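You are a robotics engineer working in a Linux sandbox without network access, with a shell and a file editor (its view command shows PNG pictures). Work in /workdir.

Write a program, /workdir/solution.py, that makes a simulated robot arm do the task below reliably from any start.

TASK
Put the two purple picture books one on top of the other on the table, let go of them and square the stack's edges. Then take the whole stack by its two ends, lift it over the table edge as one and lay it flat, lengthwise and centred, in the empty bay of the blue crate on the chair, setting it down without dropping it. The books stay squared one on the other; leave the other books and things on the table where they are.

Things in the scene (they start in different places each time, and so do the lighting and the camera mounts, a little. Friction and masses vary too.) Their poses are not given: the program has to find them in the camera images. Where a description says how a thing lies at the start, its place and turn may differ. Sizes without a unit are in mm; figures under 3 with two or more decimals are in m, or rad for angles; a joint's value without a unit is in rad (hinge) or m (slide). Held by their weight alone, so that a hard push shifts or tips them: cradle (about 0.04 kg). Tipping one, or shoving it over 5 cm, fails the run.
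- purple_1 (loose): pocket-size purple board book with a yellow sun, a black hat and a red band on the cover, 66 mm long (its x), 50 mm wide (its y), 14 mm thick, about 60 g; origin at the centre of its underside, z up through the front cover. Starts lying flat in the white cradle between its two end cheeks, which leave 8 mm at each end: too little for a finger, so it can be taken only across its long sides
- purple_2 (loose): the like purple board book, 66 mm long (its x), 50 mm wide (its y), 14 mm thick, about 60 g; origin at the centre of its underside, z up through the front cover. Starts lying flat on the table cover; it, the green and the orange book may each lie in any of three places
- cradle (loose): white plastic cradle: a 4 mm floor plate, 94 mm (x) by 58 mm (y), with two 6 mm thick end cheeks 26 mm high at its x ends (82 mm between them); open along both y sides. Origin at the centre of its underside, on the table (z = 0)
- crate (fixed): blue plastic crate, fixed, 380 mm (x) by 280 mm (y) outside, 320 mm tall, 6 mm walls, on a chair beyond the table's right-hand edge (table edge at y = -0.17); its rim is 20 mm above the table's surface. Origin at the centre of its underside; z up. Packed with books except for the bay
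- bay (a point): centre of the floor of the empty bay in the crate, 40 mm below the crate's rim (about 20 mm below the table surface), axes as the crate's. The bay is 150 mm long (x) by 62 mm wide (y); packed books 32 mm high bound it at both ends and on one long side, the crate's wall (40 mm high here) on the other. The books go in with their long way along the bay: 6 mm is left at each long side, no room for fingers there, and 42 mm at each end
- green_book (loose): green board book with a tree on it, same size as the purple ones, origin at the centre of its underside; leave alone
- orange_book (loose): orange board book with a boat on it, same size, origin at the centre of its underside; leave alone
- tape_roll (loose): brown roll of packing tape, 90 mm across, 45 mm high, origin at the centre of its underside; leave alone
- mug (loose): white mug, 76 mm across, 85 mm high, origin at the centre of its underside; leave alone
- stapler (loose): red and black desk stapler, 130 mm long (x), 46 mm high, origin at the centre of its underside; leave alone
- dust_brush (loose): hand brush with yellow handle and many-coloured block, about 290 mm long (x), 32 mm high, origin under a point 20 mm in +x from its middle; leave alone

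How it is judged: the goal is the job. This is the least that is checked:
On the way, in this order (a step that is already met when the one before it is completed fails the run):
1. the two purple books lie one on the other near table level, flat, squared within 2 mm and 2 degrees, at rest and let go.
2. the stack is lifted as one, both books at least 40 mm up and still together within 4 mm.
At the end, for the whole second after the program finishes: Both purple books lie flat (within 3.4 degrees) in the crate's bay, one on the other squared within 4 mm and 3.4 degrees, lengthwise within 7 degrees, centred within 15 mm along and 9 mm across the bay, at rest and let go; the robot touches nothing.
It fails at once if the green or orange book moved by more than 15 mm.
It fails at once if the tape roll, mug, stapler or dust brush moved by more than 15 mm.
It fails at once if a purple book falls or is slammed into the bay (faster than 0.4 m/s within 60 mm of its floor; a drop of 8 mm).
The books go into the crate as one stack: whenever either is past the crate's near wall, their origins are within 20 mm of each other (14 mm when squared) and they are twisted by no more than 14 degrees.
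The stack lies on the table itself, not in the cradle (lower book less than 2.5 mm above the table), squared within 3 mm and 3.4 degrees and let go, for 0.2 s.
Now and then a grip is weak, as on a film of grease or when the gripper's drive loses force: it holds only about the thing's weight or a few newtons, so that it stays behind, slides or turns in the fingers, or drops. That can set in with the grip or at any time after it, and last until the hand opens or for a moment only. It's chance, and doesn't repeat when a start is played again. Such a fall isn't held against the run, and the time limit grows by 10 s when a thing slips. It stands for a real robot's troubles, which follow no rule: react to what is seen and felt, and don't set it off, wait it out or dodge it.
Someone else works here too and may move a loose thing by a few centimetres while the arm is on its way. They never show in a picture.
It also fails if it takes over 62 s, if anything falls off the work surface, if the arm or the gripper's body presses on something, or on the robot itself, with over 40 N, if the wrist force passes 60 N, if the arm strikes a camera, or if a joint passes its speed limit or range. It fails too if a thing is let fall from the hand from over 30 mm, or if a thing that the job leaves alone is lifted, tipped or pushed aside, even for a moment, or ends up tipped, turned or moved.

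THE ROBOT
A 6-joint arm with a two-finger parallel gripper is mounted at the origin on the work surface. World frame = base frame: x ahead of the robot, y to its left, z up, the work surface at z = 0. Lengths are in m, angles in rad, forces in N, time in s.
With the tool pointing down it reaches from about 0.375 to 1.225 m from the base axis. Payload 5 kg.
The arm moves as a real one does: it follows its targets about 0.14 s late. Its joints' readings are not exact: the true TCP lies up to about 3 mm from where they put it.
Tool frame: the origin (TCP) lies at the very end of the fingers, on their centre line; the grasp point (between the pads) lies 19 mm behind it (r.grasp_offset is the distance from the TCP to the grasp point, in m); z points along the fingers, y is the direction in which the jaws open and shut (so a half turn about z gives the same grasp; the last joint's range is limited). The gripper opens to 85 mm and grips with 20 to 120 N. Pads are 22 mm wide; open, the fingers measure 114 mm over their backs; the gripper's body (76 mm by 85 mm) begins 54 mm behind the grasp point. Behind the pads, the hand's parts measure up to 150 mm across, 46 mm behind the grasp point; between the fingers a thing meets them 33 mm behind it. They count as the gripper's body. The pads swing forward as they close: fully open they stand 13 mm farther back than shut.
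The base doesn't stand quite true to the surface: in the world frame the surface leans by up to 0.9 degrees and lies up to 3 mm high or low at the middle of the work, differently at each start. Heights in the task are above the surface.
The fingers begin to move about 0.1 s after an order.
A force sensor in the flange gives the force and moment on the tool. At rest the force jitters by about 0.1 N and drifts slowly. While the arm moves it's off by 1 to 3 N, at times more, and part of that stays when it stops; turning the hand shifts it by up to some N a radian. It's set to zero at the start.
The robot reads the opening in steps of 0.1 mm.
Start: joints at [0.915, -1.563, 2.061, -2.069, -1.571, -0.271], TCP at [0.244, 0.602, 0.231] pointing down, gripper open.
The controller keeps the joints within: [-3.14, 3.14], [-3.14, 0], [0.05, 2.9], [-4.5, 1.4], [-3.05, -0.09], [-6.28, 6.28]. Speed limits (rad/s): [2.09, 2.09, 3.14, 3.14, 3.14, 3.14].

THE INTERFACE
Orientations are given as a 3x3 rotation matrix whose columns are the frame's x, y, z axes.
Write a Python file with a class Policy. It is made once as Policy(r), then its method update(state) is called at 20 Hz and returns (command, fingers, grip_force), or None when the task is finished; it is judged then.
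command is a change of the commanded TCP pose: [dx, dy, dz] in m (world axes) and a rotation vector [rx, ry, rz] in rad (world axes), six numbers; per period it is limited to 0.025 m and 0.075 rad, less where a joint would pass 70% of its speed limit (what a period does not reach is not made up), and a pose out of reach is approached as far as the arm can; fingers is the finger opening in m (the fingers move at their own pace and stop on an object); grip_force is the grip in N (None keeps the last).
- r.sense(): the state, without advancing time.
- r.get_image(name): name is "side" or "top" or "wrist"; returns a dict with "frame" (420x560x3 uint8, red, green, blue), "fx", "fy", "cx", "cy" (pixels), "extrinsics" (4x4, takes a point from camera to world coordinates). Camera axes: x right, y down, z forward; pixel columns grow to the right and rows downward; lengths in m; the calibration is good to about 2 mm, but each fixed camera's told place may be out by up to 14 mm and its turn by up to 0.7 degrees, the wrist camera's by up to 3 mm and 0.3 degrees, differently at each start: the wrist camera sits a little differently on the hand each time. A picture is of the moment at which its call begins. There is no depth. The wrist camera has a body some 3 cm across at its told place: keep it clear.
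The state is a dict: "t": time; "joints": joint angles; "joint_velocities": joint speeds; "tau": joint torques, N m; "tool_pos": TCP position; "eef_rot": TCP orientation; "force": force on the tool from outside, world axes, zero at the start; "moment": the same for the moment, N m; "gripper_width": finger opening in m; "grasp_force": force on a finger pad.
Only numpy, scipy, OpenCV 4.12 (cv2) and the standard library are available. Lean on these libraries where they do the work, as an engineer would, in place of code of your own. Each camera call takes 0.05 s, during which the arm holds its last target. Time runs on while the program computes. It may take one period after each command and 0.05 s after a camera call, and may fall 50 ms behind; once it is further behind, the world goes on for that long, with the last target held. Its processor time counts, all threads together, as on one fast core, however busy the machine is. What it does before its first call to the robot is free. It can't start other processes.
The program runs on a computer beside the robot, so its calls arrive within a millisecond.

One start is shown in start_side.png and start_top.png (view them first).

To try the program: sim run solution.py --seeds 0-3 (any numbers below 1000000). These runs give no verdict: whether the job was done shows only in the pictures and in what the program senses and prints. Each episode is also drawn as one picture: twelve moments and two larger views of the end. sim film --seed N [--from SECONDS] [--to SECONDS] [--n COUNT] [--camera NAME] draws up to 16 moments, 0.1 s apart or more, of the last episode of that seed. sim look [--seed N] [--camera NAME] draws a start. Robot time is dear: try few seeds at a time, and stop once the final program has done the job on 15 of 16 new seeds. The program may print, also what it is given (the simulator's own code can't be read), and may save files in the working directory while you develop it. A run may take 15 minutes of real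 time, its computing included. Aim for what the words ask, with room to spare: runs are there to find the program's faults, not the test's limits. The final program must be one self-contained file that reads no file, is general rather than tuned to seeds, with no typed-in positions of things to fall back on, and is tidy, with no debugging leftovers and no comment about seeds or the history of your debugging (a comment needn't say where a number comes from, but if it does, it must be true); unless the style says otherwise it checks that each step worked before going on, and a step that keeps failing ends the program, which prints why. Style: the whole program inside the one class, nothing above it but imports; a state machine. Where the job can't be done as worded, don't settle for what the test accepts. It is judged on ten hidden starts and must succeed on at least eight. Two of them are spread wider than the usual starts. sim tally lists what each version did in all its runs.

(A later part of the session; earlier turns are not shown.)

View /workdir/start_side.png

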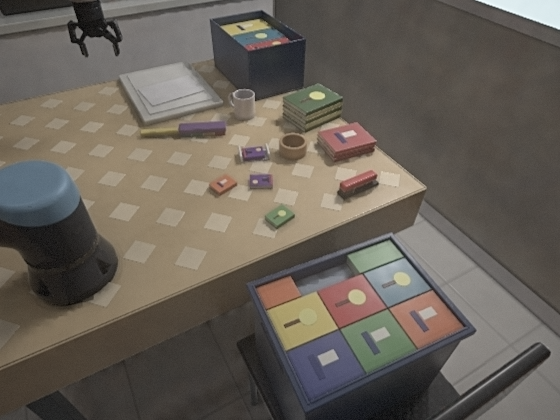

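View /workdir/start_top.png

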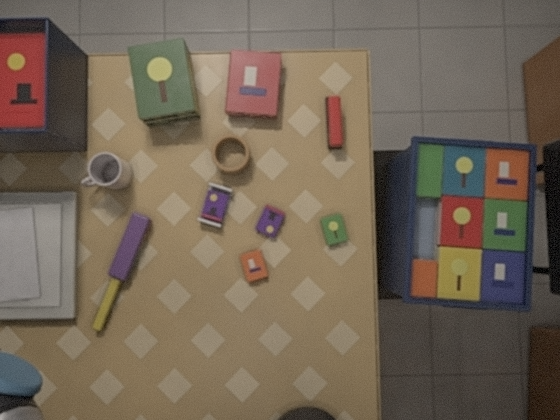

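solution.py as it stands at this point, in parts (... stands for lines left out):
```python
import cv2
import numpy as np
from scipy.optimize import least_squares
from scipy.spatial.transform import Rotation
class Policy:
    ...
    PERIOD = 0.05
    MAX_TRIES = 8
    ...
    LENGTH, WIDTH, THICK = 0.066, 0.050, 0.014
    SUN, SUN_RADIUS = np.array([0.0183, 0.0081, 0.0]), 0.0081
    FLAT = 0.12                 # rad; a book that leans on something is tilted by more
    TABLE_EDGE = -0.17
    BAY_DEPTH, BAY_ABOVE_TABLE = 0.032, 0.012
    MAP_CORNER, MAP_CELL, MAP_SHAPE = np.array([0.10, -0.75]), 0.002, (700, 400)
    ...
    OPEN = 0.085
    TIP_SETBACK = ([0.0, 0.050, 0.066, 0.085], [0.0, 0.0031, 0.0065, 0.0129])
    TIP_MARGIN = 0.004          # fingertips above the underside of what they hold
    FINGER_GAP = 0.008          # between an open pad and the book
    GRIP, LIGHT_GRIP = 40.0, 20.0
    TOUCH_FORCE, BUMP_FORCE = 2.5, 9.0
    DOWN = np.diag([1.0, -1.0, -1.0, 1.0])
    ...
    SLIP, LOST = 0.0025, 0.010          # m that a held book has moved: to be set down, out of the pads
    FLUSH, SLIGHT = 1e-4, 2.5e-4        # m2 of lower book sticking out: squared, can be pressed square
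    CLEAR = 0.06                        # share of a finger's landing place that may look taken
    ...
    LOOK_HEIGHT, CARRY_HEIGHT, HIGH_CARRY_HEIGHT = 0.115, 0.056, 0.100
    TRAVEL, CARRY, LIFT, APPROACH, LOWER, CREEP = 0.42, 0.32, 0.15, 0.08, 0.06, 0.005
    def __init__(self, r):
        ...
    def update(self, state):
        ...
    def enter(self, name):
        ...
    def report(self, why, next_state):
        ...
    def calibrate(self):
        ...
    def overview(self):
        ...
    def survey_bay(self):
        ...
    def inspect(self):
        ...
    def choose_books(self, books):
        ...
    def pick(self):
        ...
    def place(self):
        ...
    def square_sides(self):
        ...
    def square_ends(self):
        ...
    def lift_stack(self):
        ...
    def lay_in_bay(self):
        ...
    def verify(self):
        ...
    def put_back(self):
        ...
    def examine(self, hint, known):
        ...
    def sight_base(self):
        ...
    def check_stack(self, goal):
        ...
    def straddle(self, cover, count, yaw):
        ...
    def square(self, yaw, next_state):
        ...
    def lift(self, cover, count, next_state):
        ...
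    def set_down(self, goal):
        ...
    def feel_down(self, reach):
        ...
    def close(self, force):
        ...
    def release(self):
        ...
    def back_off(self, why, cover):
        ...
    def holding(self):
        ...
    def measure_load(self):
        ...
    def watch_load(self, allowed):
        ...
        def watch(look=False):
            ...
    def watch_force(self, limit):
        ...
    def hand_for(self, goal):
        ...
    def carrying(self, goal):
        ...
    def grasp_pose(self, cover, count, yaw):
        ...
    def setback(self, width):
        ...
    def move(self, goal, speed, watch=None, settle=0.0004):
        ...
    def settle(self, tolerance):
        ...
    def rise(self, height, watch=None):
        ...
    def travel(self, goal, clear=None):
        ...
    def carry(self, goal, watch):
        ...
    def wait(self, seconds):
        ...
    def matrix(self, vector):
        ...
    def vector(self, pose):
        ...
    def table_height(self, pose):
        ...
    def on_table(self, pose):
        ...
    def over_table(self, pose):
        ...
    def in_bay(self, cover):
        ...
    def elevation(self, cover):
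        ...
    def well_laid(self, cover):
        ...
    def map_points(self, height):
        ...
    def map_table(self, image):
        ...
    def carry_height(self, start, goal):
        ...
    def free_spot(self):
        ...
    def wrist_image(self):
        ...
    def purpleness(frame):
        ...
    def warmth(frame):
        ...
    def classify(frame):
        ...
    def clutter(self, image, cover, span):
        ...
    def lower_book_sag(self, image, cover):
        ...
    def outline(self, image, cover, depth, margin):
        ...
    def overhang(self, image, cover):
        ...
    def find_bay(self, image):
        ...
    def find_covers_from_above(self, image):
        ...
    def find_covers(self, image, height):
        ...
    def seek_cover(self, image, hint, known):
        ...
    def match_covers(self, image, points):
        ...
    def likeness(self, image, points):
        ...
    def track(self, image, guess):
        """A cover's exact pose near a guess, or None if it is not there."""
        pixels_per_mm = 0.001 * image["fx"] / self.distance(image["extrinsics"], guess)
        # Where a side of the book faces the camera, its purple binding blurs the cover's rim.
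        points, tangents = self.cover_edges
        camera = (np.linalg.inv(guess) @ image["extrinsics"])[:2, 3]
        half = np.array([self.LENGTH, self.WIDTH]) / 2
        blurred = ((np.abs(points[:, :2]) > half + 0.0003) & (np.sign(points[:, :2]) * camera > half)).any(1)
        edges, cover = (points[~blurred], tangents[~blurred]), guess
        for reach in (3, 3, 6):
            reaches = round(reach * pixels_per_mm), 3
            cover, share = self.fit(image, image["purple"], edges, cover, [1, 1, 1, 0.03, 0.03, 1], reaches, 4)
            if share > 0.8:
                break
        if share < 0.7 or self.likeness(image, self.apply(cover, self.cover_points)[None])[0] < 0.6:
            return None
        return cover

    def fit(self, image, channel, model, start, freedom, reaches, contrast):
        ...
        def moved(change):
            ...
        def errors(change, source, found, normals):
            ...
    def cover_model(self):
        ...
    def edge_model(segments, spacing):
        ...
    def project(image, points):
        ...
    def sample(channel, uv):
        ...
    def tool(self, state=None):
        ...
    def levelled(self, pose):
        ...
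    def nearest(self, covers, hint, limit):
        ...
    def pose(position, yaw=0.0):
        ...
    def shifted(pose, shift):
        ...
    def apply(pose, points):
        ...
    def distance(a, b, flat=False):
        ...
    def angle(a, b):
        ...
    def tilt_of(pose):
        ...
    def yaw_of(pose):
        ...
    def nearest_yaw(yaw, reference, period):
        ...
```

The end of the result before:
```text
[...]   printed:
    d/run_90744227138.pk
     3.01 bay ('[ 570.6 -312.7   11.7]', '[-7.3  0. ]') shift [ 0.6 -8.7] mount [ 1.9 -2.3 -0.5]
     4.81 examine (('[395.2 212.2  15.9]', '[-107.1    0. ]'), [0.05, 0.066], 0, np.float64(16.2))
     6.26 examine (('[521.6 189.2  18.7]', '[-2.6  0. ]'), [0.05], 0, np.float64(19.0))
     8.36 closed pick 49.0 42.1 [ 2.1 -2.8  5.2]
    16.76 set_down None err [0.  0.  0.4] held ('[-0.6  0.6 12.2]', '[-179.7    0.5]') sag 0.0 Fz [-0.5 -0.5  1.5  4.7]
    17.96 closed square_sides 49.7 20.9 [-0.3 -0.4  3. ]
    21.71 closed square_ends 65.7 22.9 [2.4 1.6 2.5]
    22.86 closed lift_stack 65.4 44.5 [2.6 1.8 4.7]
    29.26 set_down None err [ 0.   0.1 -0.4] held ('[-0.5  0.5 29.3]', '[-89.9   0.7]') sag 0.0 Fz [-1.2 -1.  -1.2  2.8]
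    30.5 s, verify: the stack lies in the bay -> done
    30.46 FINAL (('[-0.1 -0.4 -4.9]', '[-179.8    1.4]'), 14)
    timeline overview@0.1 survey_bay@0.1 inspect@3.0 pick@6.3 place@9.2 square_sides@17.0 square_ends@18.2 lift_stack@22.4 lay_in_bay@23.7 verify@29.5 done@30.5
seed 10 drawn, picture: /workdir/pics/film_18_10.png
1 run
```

```bash
cd /workdir; cat > gl.py <<'E'
import pickle,sys,numpy as np,cv2,glob
from solution import Policy
class R:
    def sense(s): return log[0][1]
class P(Policy):
    def fit(s,*a):
        o=super().fit(*a);s.sh=o[1];s.c=o[0];return o
A=[]
for fn in sorted(glob.glob('d/run_*.pk')):
    ims,log=pickle.load(open(fn,'rb'));p=P(R());C=np.linalg.inv(p.tool(ims[0][3]))@ims[0][2]['extrinsics']
    for t,st,im,now,h in ims:
        if h is not None:
            im['purple']=p.purpleness(im['frame']);g=im['extrinsics']@np.linalg.inv(C)@h;c=p.track(im,g)
            A.append((p.likeness(im,p.apply(g,p.cover_points)[None])[0],p.sh,c is not None,fn,t,im,p.distance(p.c,g)))
print(len(A),sum(not a[2] for a in A))
B=sorted(A,key=lambda a:a[0])[:4]+sorted(A,key=lambda a:a[1])[:4];o=[]
for a in B:
    print(a[:5],a[6]);f=a[5]['frame'][170:,60:360]
    L=(f/255.)**2.2
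    o.append(np.hstack([f[...,::-1],cv2.cvtColor(np.clip(a[5]['purple'][170:,60:360]*1.5+100,0,255).astype('u1'),8)]))
cv2.imwrite('m.png',np.vstack([np.hstack(o[i:i+2]) for i in range(0,8,2)]))
E
python3 gl.py
```

View /workdir/m.png

```text
313 0
(np.float64(0.6927116565624173), np.float64(0.7340425531914894), True, 'd/run_60622158286.pk', 9.3167) 0.00014701738168361976
(np.float64(0.7071008423138562), np.float64(0.8191489361702128), True, 'd/run_60622158286.pk', 8.5667) 2.522633538024516e-05
(np.float64(0.7091811091293568), np.float64(0.851063829787234), True, 'd/run_60622158286.pk', 9.0667) 8.806062554693938e-05
(np.float64(0.7141450373375607), np.float64(0.8563829787234043), True, 'd/run_60622158286.pk', 8.8167) 0.00018073960057081275
(np.float64(0.7549548770297847), np.float64(0.7215189873417721), True, 'd/run_10972699718.pk', 23.0333) 0.0003697816379835808
(np.float64(0.6927116565624173), np.float64(0.7340425531914894), True, 'd/run_60622158286.pk', 9.3167) 0.00014701738168361976
(np.float64(0.7793650280700943), np.float64(0.7468354430379747), True, 'd/run_10972699718.pk', 23.5333) 0.00012779145803474317
(np.float64(0.7760426206272738), np.float64(0.7531645569620253), True, 'd/run_10972699718.pk', 21.2833) 7.194394383045913e-05
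```

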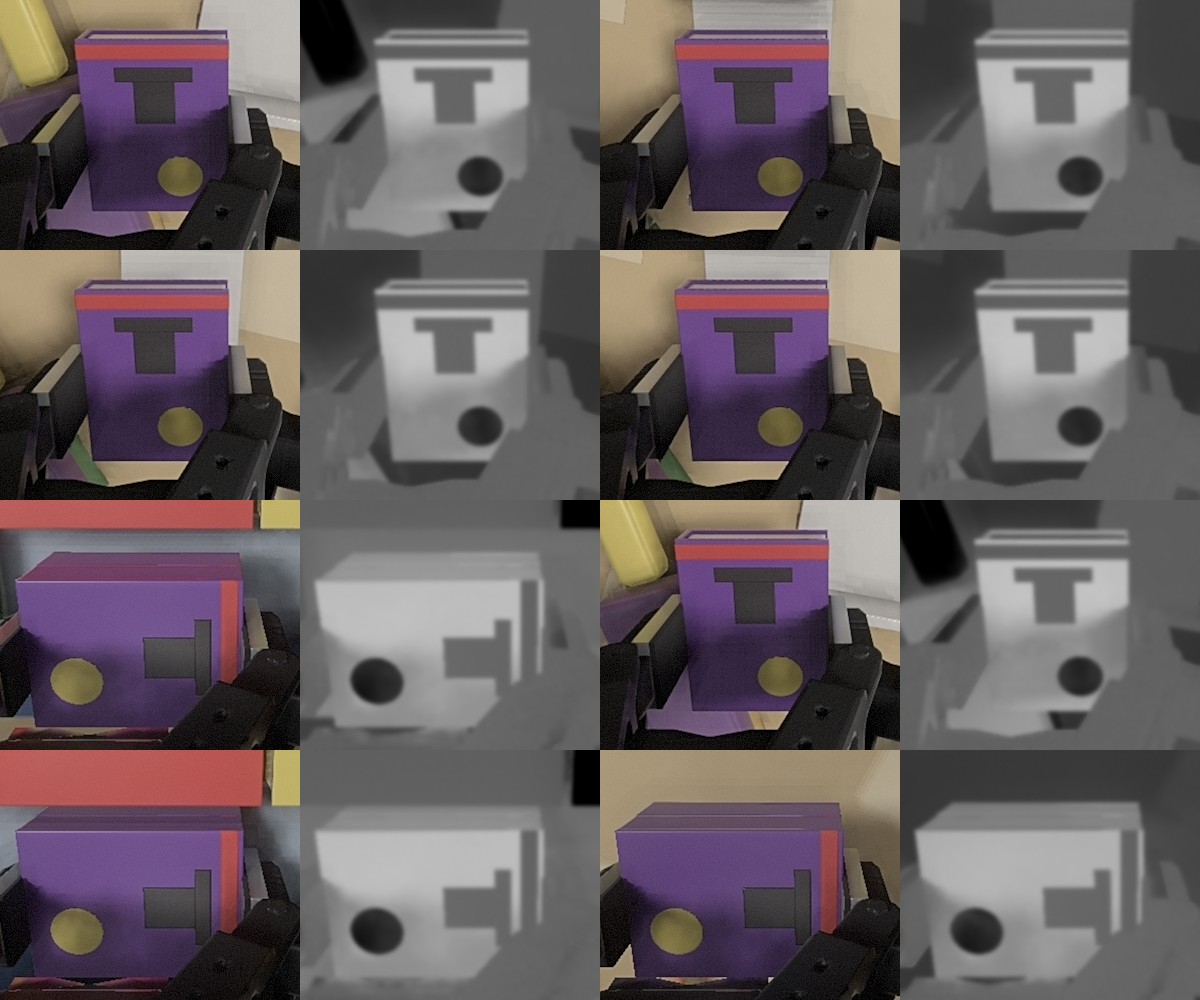

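```bash
cd /workdir; python3 - <<'E'
s=open('/workdir/solution.py').read()
i=s.index("        edges, cover = (points[~blurred]");j=s.index("    def fit(")
s=s[:i]+'''        edges = points[~blurred], tangents[~blurred]
        cover, best = guess, 0.0
        for reach in (3, 3, 6):
            reaches = round(reach * pixels_per_mm), 3
            pose, share = self.fit(image, image["purple"], edges, cover, [1, 1, 1, 0.03, 0.03, 1], reaches, 3)
            if share > best:
                cover, best = pose, share
            if best > 0.8:
                break
        if best < 0.55 or self.likeness(image, self.apply(cover, self.cover_points)[None])[0] < 0.5:
            return None
        return cover

'''+s[j:]
open('/workdir/solution.py','w').write(s)
E
cat > run.sh <<'E'
cat solution.py devtail.py $2 > dev.py; sim run dev.py --seeds $1 | grep -v -e 'drawn' -e 'printed' -e 'closed' | sed 's/np.float64//; s/(forces smoothed.*limit)//'
E
sh run.sh 20-27
```

```text
seed 20: ran (28.34 s, 0.14 s of it while the program computed)
  peaks : {'wrist_N': 10.09, 'joint_speed': 0.55}; upsets: ['purple_2 was moved 26 mm at 2.0 s']
    d/run_74516790295.pk
     2.90 bay ('[ 487.3 -299.6   15. ]', '[1. 0.]') shift [-0.7 14.4] mount [-0.1 -1.1  2.3]
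     4.65 examine (('[631.5 -21.7  12.9]', '[25.2  0. ]'), [0.05, 0.066], 0, (10.0))
     6.30 examine (('[481.7 275.2  14.1]', '[27.5  0. ]'), [0.05], 0, (11.2))
    14.00 set_down None err [ 0.1 -0.  -0.2] held ('[-0.3  0.5 12.6]', '[-179.9    0.9]') sag 0.0 Fz [-0.1 -0.3 -0.1  5.1]
    25.70 set_down None err [ 0.  -0.1 -0.4] held ('[-0.   0.2 30.6]', '[90.2  0.7]') sag 0.0 Fz [-0.7 -1.   0.5  5.7]
    26.9 s, verify: the stack lies in the bay -> done
    26.90 FINAL (('[-0.1 -0.1 -5.2]', '[-0.1  1.3]'), 0)
    timeline overview@0.1 survey_bay@0.1 inspect@2.9 pick@6.3 place@9.2 square_sides@14.2 square_ends@15.4 lift_stack@19.7 lay_in_bay@21.0 verify@25.9 done@26.9
seed 21: ran (29.74 s, 0.09 s of it while the program computed)
  peaks : {'wrist_N': 11.6, 'joint_speed': 0.43}
    d/run_74698520763.pk
     2.99 bay ('[ 554.9 -290.6   17. ]', '[-8.6  0. ]') shift [-13.1 -12.6] mount [-0.1 -0.1  1.9]
     4.39 examine (('[481.4  74.6  14.1]', '[161.9   0. ]'), [0.05, 0.066], 0, (9.1))
     5.99 examine (('[537.6 221.9  17.8]', '[-25.6   0. ]'), [0.05], 0, (12.8))
    14.84 set_down None err [ 0.1 -0.   1. ] held ('[ 0.1  0.4 13.2]', '[0.2 1.2]') sag 0.0 Fz [-0.   0.1  2.1  7.5]
    27.14 set_down None err [-0.1  0.  -1.2] held ('[-0.6  0.6 30.1]', '[-90.    1.3]') sag 0.0 Fz [-0.9 -1.  -0.9  6.1]
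    28.4 s, verify: the stack lies in the bay -> done
    28.39 FINAL (('[-0.5 -0.7 -5.2]', '[-179.9    1.9]'), 16)
    timeline overview@0.1 survey_bay@0.1 inspect@3.0 pick@6.0 place@8.9 square_sides@15.1 square_ends@16.3 lift_stack@20.5 lay_in_bay@21.8 verify@27.4 done@28.4
seed 22: ran (30.78 s, 0.18 s of it while the program computed)
  peaks : {'wrist_N': 10.07, 'joint_speed': 0.57}
    d/run_74192837325.pk
     2.92 bay ('[ 490.5 -316.7   12.6]', '[4.4 0. ]') shift [ 4.5 -0.7] mount [-0.4 -1.8 -0.1]
     4.32 examine (('[534.8  67.1  11. ]', '[-92.1   0. ]'), [0.05, 0.066], 0, (10.3))
     5.77 examine (('[443.3 379.8  14.2]', '[14.9  0. ]'), [0.05], 0, (13.6))
    16.22 set_down None err [ 0.1  0.1 -0. ] held ('[-0.4  0.5 12.5]', '[-180.     0.5]') sag 0.0 Fz [ 0.3  0.1 -0.1  4. ]
    28.17 set_down None err [-0.  -0.1 -0.5] held ('[-0.4  0.5 29.4]', '[-89.8   0.9]') sag 0.0 Fz [-1.1 -1.   1.1  5. ]
    29.4 s, verify: the stack lies in the bay -> done
    29.37 FINAL (('[-0.3 -0.5 -4.9]', '[-179.8    1.1]'), 0)
    timeline overview@0.1 survey_bay@0.1 inspect@2.9 pick@5.8 place@8.6 square_sides@16.5 square_ends@17.7 lift_stack@21.9 lay_in_bay@23.2 verify@28.4 done@29.4
seed 23: ran (27.54 s, 0.19 s of it while the program computed)
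  peaks : {'wrist_N': 9.36, 'joint_speed': 0.44}; upsets: ['purple_2 was moved 27 mm at 1.5 s']
    d/run_74200894841.pk
     3.03 bay ('[ 545.2 -287.7   17.4]', '[-8.3  0. ]') shift [3.2 6.3] mount [-0.3 -1.9  3.2]
     4.98 examine (('[448.6  84.5  12.9]', '[-61.8   0. ]'), [0.05, 0.066], 0, (7.5))
     6.03 examine (('[411.3 319.   15.8]', '[-19.5   0. ]'), [0.05], 0, (10.4))
    12.78 set_down None err [ 0.  -0.   0.9] held ('[ 0.3  0.3 13.7]', '[0.1 1.4]') sag 0.0 Fz [-0.5 -0.3  0.4  5.9]
    24.93 set_down None err [-0.  -0.1 -0.2] held ('[ 0.1  0.1 31.2]', '[90.   0.5]') sag 0.0 Fz [-1.1 -1.1 -1.2  5.7]
    26.1 s, verify: the stack lies in the bay -> done
    26.13 FINAL (('[-0.4  0.2 -5.3]', '[-0.1  0.8]'), 0)
    timeline overview@0.1 survey_bay@0.1 inspect@3.0 pick@6.0 place@8.8 square_sides@13.0 square_ends@14.2 lift_stack@18.5 lay_in_bay@19.8 verify@25.2 done@26.1
seed 24: ran (28.94 s, 0.19 s of it while the program computed)
  peaks : {'wrist_N': 12.41, 'joint_speed': 0.49}; upsets: ['purple_2 was moved 35 mm at 1.6 s']
    d/run_16742438678.pk
    2.9 s, survey_bay: the bay's edges are not clearly seen -> survey_bay
     2.92 bay None shift [0. 0.] mount [2.2 1.4 0.8]
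     3.27 bay ('[ 493.3 -297.1    8.2]', '[0.8 0. ]') shift [  9.3 -17.1] mount [2.2 1.4 0.8]
     5.34 examine (('[516.5  83.6  13.5]', '[-92.8   0. ]'), [0.05, 0.066], 0, (17.2))
     6.94 examine (('[404.4 212.7  17.1]', '[-10.2   0. ]'), [0.05], 0, (20.9))
    14.54 set_down None err [ 0.  -0.1  0.5] held ('[-0.1  0.4 13.3]', '[0.1 0.5]') sag 0.0 Fz [-0.  -0.2  0.3  3.1]
    26.39 set_down None err [ 0.1  0.1 -0.4] held ('[-0.   0.5 30.4]', '[-89.8   0.4]') sag 0.0 Fz [ 0.  -0.2 -0.4  7.3]
    27.6 s, verify: the stack lies in the bay -> done
    27.59 FINAL (('[-0.4 -0.8 -4.2]', '[-179.9    1.5]'), 6)
    timeline overview@0.1 survey_bay@0.1 survey_bay@2.9 inspect@3.3 pick@6.9 place@9.9 square_sides@14.8 square_ends@16.0 lift_stack@20.2 lay_in_bay@21.5 verify@26.6 done@27.6
seed 25: ran (28.9 s, 0.1 s of it while the program computed)
  peaks : {'wrist_N': 10.29, 'joint_speed': 0.51}
    d/run_21537590906.pk
     2.95 bay ('[ 482.1 -325.1   15. ]', '[-2.2  0. ]') shift [ 6.1 -5.1] mount [ 1.8 -2.3  1.2]
     4.50 examine (('[694.1 104.4   9.8]', '[-138.    0.]'), [0.05, 0.066], 0, (6.8))
     5.65 examine (('[448.  193.9  17.4]', '[-9.9  0. ]'), [0.05], 0, (14.4))
    13.70 set_down None err [0.  0.  0.8] held ('[ 0.1  0.5 13.3]', '[0.1 1.1]') sag 0.0 Fz [-0.1 -0.1  1.   2.3]
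    26.35 set_down None err [ 0.  -0.  -0.6] held ('[-0.4  0.6 30.3]', '[-90.    1.2]') sag 0.0 Fz [-0.4 -0.8  0.5  5. ]
    27.6 s, verify: the stack lies in the bay -> done
    27.55 FINAL (('[-0.1 -0.6 -4.8]', '[-179.7    1.5]'), 0)
    timeline overview@0.1 survey_bay@0.1 inspect@3.0 pick@5.7 place@8.4 square_sides@13.9 square_ends@15.2 lift_stack@19.4 lay_in_bay@20.7 verify@26.6 done@27.6
seed 26: stopped at 72.00 s: out of time (72.0 s, 0.09 s of it while the program computed)
  peaks : {'wrist_N': 12.0, 'joint_speed': 0.51}
    d/run_27441012788.pk
     2.89 bay ('[ 500.4 -314.5   11.5]', '[5.2 0. ]') shift [ 18.4 -14.5] mount [ 0.7 -3.1  1.4]
     4.64 examine (('[403.1 212.6   8.6]', '[-5.6  0. ]'), [0.05, 0.066], 0, (9.1))
     6.29 examine (('[620.1 339.7  12.6]', '[-5.6  0. ]'), [0.05], 0, (13.0))
    13.49 set_down None err [ 0.2 -0.   1. ] held ('[-0.1  0.2 12.9]', '[-0.  1.]') sag 0.0 Fz [-0.2 -0.2  1.9  8.4]
    21.8 s, lay_in_bay: lower book lost -> put_back
    22.1 s, put_back: the lower book is no longer held -> place
    23.2 s, place: the other book is not fit to be stacked on -> a free spot
    25.49 set_down None err [-0.1 -0.   7.3] held ('[ 0.2  0.2 24.5]', '[89.7  1.1]') sag 0.0 Fz [-0.1 -0.6 -0.4 -0.2]
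    26.84 examine (('[510.1 107.2   9. ]', '[0.1 0. ]'), [0.05, 0.066], 0, (13.2))
    28.44 examine (('[442.7  -5.2  18.2]', '[ 1.8 14.1]'), [], 0, (21.6))
    34.54 set_down None err [-0.4  0.1  0.2] held ('[-0.   0.4 13.9]', '[179.9   0.1]') sag 0.0 Fz [0.4 0.8 0.8 0.8]
    35.94 examine (('[510.8 105.1   9.6]', '[0.2 0. ]'), [0.05, 0.066], 0, (13.7))
    36.79 examine (('[442.6  -5.3  18.1]', '[ 2.  16.1]'), [], 0, (21.4))
    42.64 set_down None err [ 0.1 -0.  -0. ] held ('[-0.1  0.4 13. ]', '[180.    0.4]') sag 0.0 Fz [-0.1 -0.2 -0.1  8.6]
    43.99 examine (('[511.4 105.    9.6]', '[-0.1  0. ]'), [0.05, 0.066], 0, (13.7))
    44.84 examine (('[442.6  -5.3  18.1]', '[ 2.1 16.5]'), [], 0, (21.5))
    50.74 set_down None err [-0.1  0.  -0.2] held ('[-0.2  0.5 12.8]', '[-180.     0.6]') sag 0.0 Fz [-0.1  0.1 -0.3  6.4]
    52.09 examine (('[511.2 105.    9.5]', '[-0.3  0. ]'), [0.05, 0.066], 0, (13.7))
    52.94 examine (('[442.6  -5.3  18.2]', '[ 2.1 16.5]'), [], 0, (21.5))
    58.89 set_down None err [ 0.  -0.  -0.6] held ('[-0.6  0.6 12.4]', '[179.9   0.7]') sag 0.0 Fz [-0.3 -0.4 -0.4  6.6]
    60.24 examine (('[510.9 105.1   9.5]', '[-0.3  0. ]'), [0.05, 0.066], 0, (13.7))
    61.09 examine (('[442.6  -5.3  18.2]', '[ 2.2 16.7]'), [], 0, (21.5))
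    66.94 set_down None err [ 0.1 -0.  -0. ] held ('[-0.1  0.4 13. ]', '[180.    0.4]') sag 0.0 Fz [-0.2 -0.3 -0.4  8.6]
    68.29 examine (('[511.3 105.    9.6]', '[-0.7  0. ]'), [0.05, 0.066], 0, (13.8))
    69.14 examine (('[442.6  -5.3  18.2]', '[ 2.2 16.6]'), [], 0, (21.5))
seed 27: ran (29.18 s, 0.08 s of it while the program computed)
  peaks : {'wrist_N': 14.18, 'joint_speed': 0.46}; upsets: ['purple_2 was moved 32 mm at 1.5 s']
    d/run_27247973430.pk
     2.93 bay ('[ 536.8 -307.9   11.3]', '[-3.3  0. ]') shift [-13.2   0.1] mount [-1.8 -0.4  0.1]
     4.88 examine (('[500.5  85.7  14.6]', '[-172.5    0. ]'), [0.05, 0.066], 0, (15.3))
     5.93 examine (('[454.8 242.6  19.5]', '[-42.1   0. ]'), [0.05], 0, (20.2))
    14.38 set_down None err [-0.   0.  -0.2] held ('[-0.3  0.4 12.9]', '[-0.  0.]') sag 0.0 Fz [-0.4 -0.8 -0.8  3.2]
    26.63 set_down None err [ 0.2 -0.2 -1. ] held ('[-0.4  0.5 30.5]', '[-89.9   0.5]') sag 0.0 Fz [ 1.1  1.1  1.2 12.6]
    27.8 s, verify: the stack lies in the bay -> done
    27.83 FINAL (('[-0.3 -0.7 -5.3]', '[-179.8    0.5]'), 0)
    timeline overview@0.1 survey_bay@0.1 inspect@2.9 pick@5.9 place@8.9 square_sides@14.6 square_ends@15.8 lift_stack@20.1 lay_in_bay@21.4 verify@26.9 done@27.8
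8 run
```

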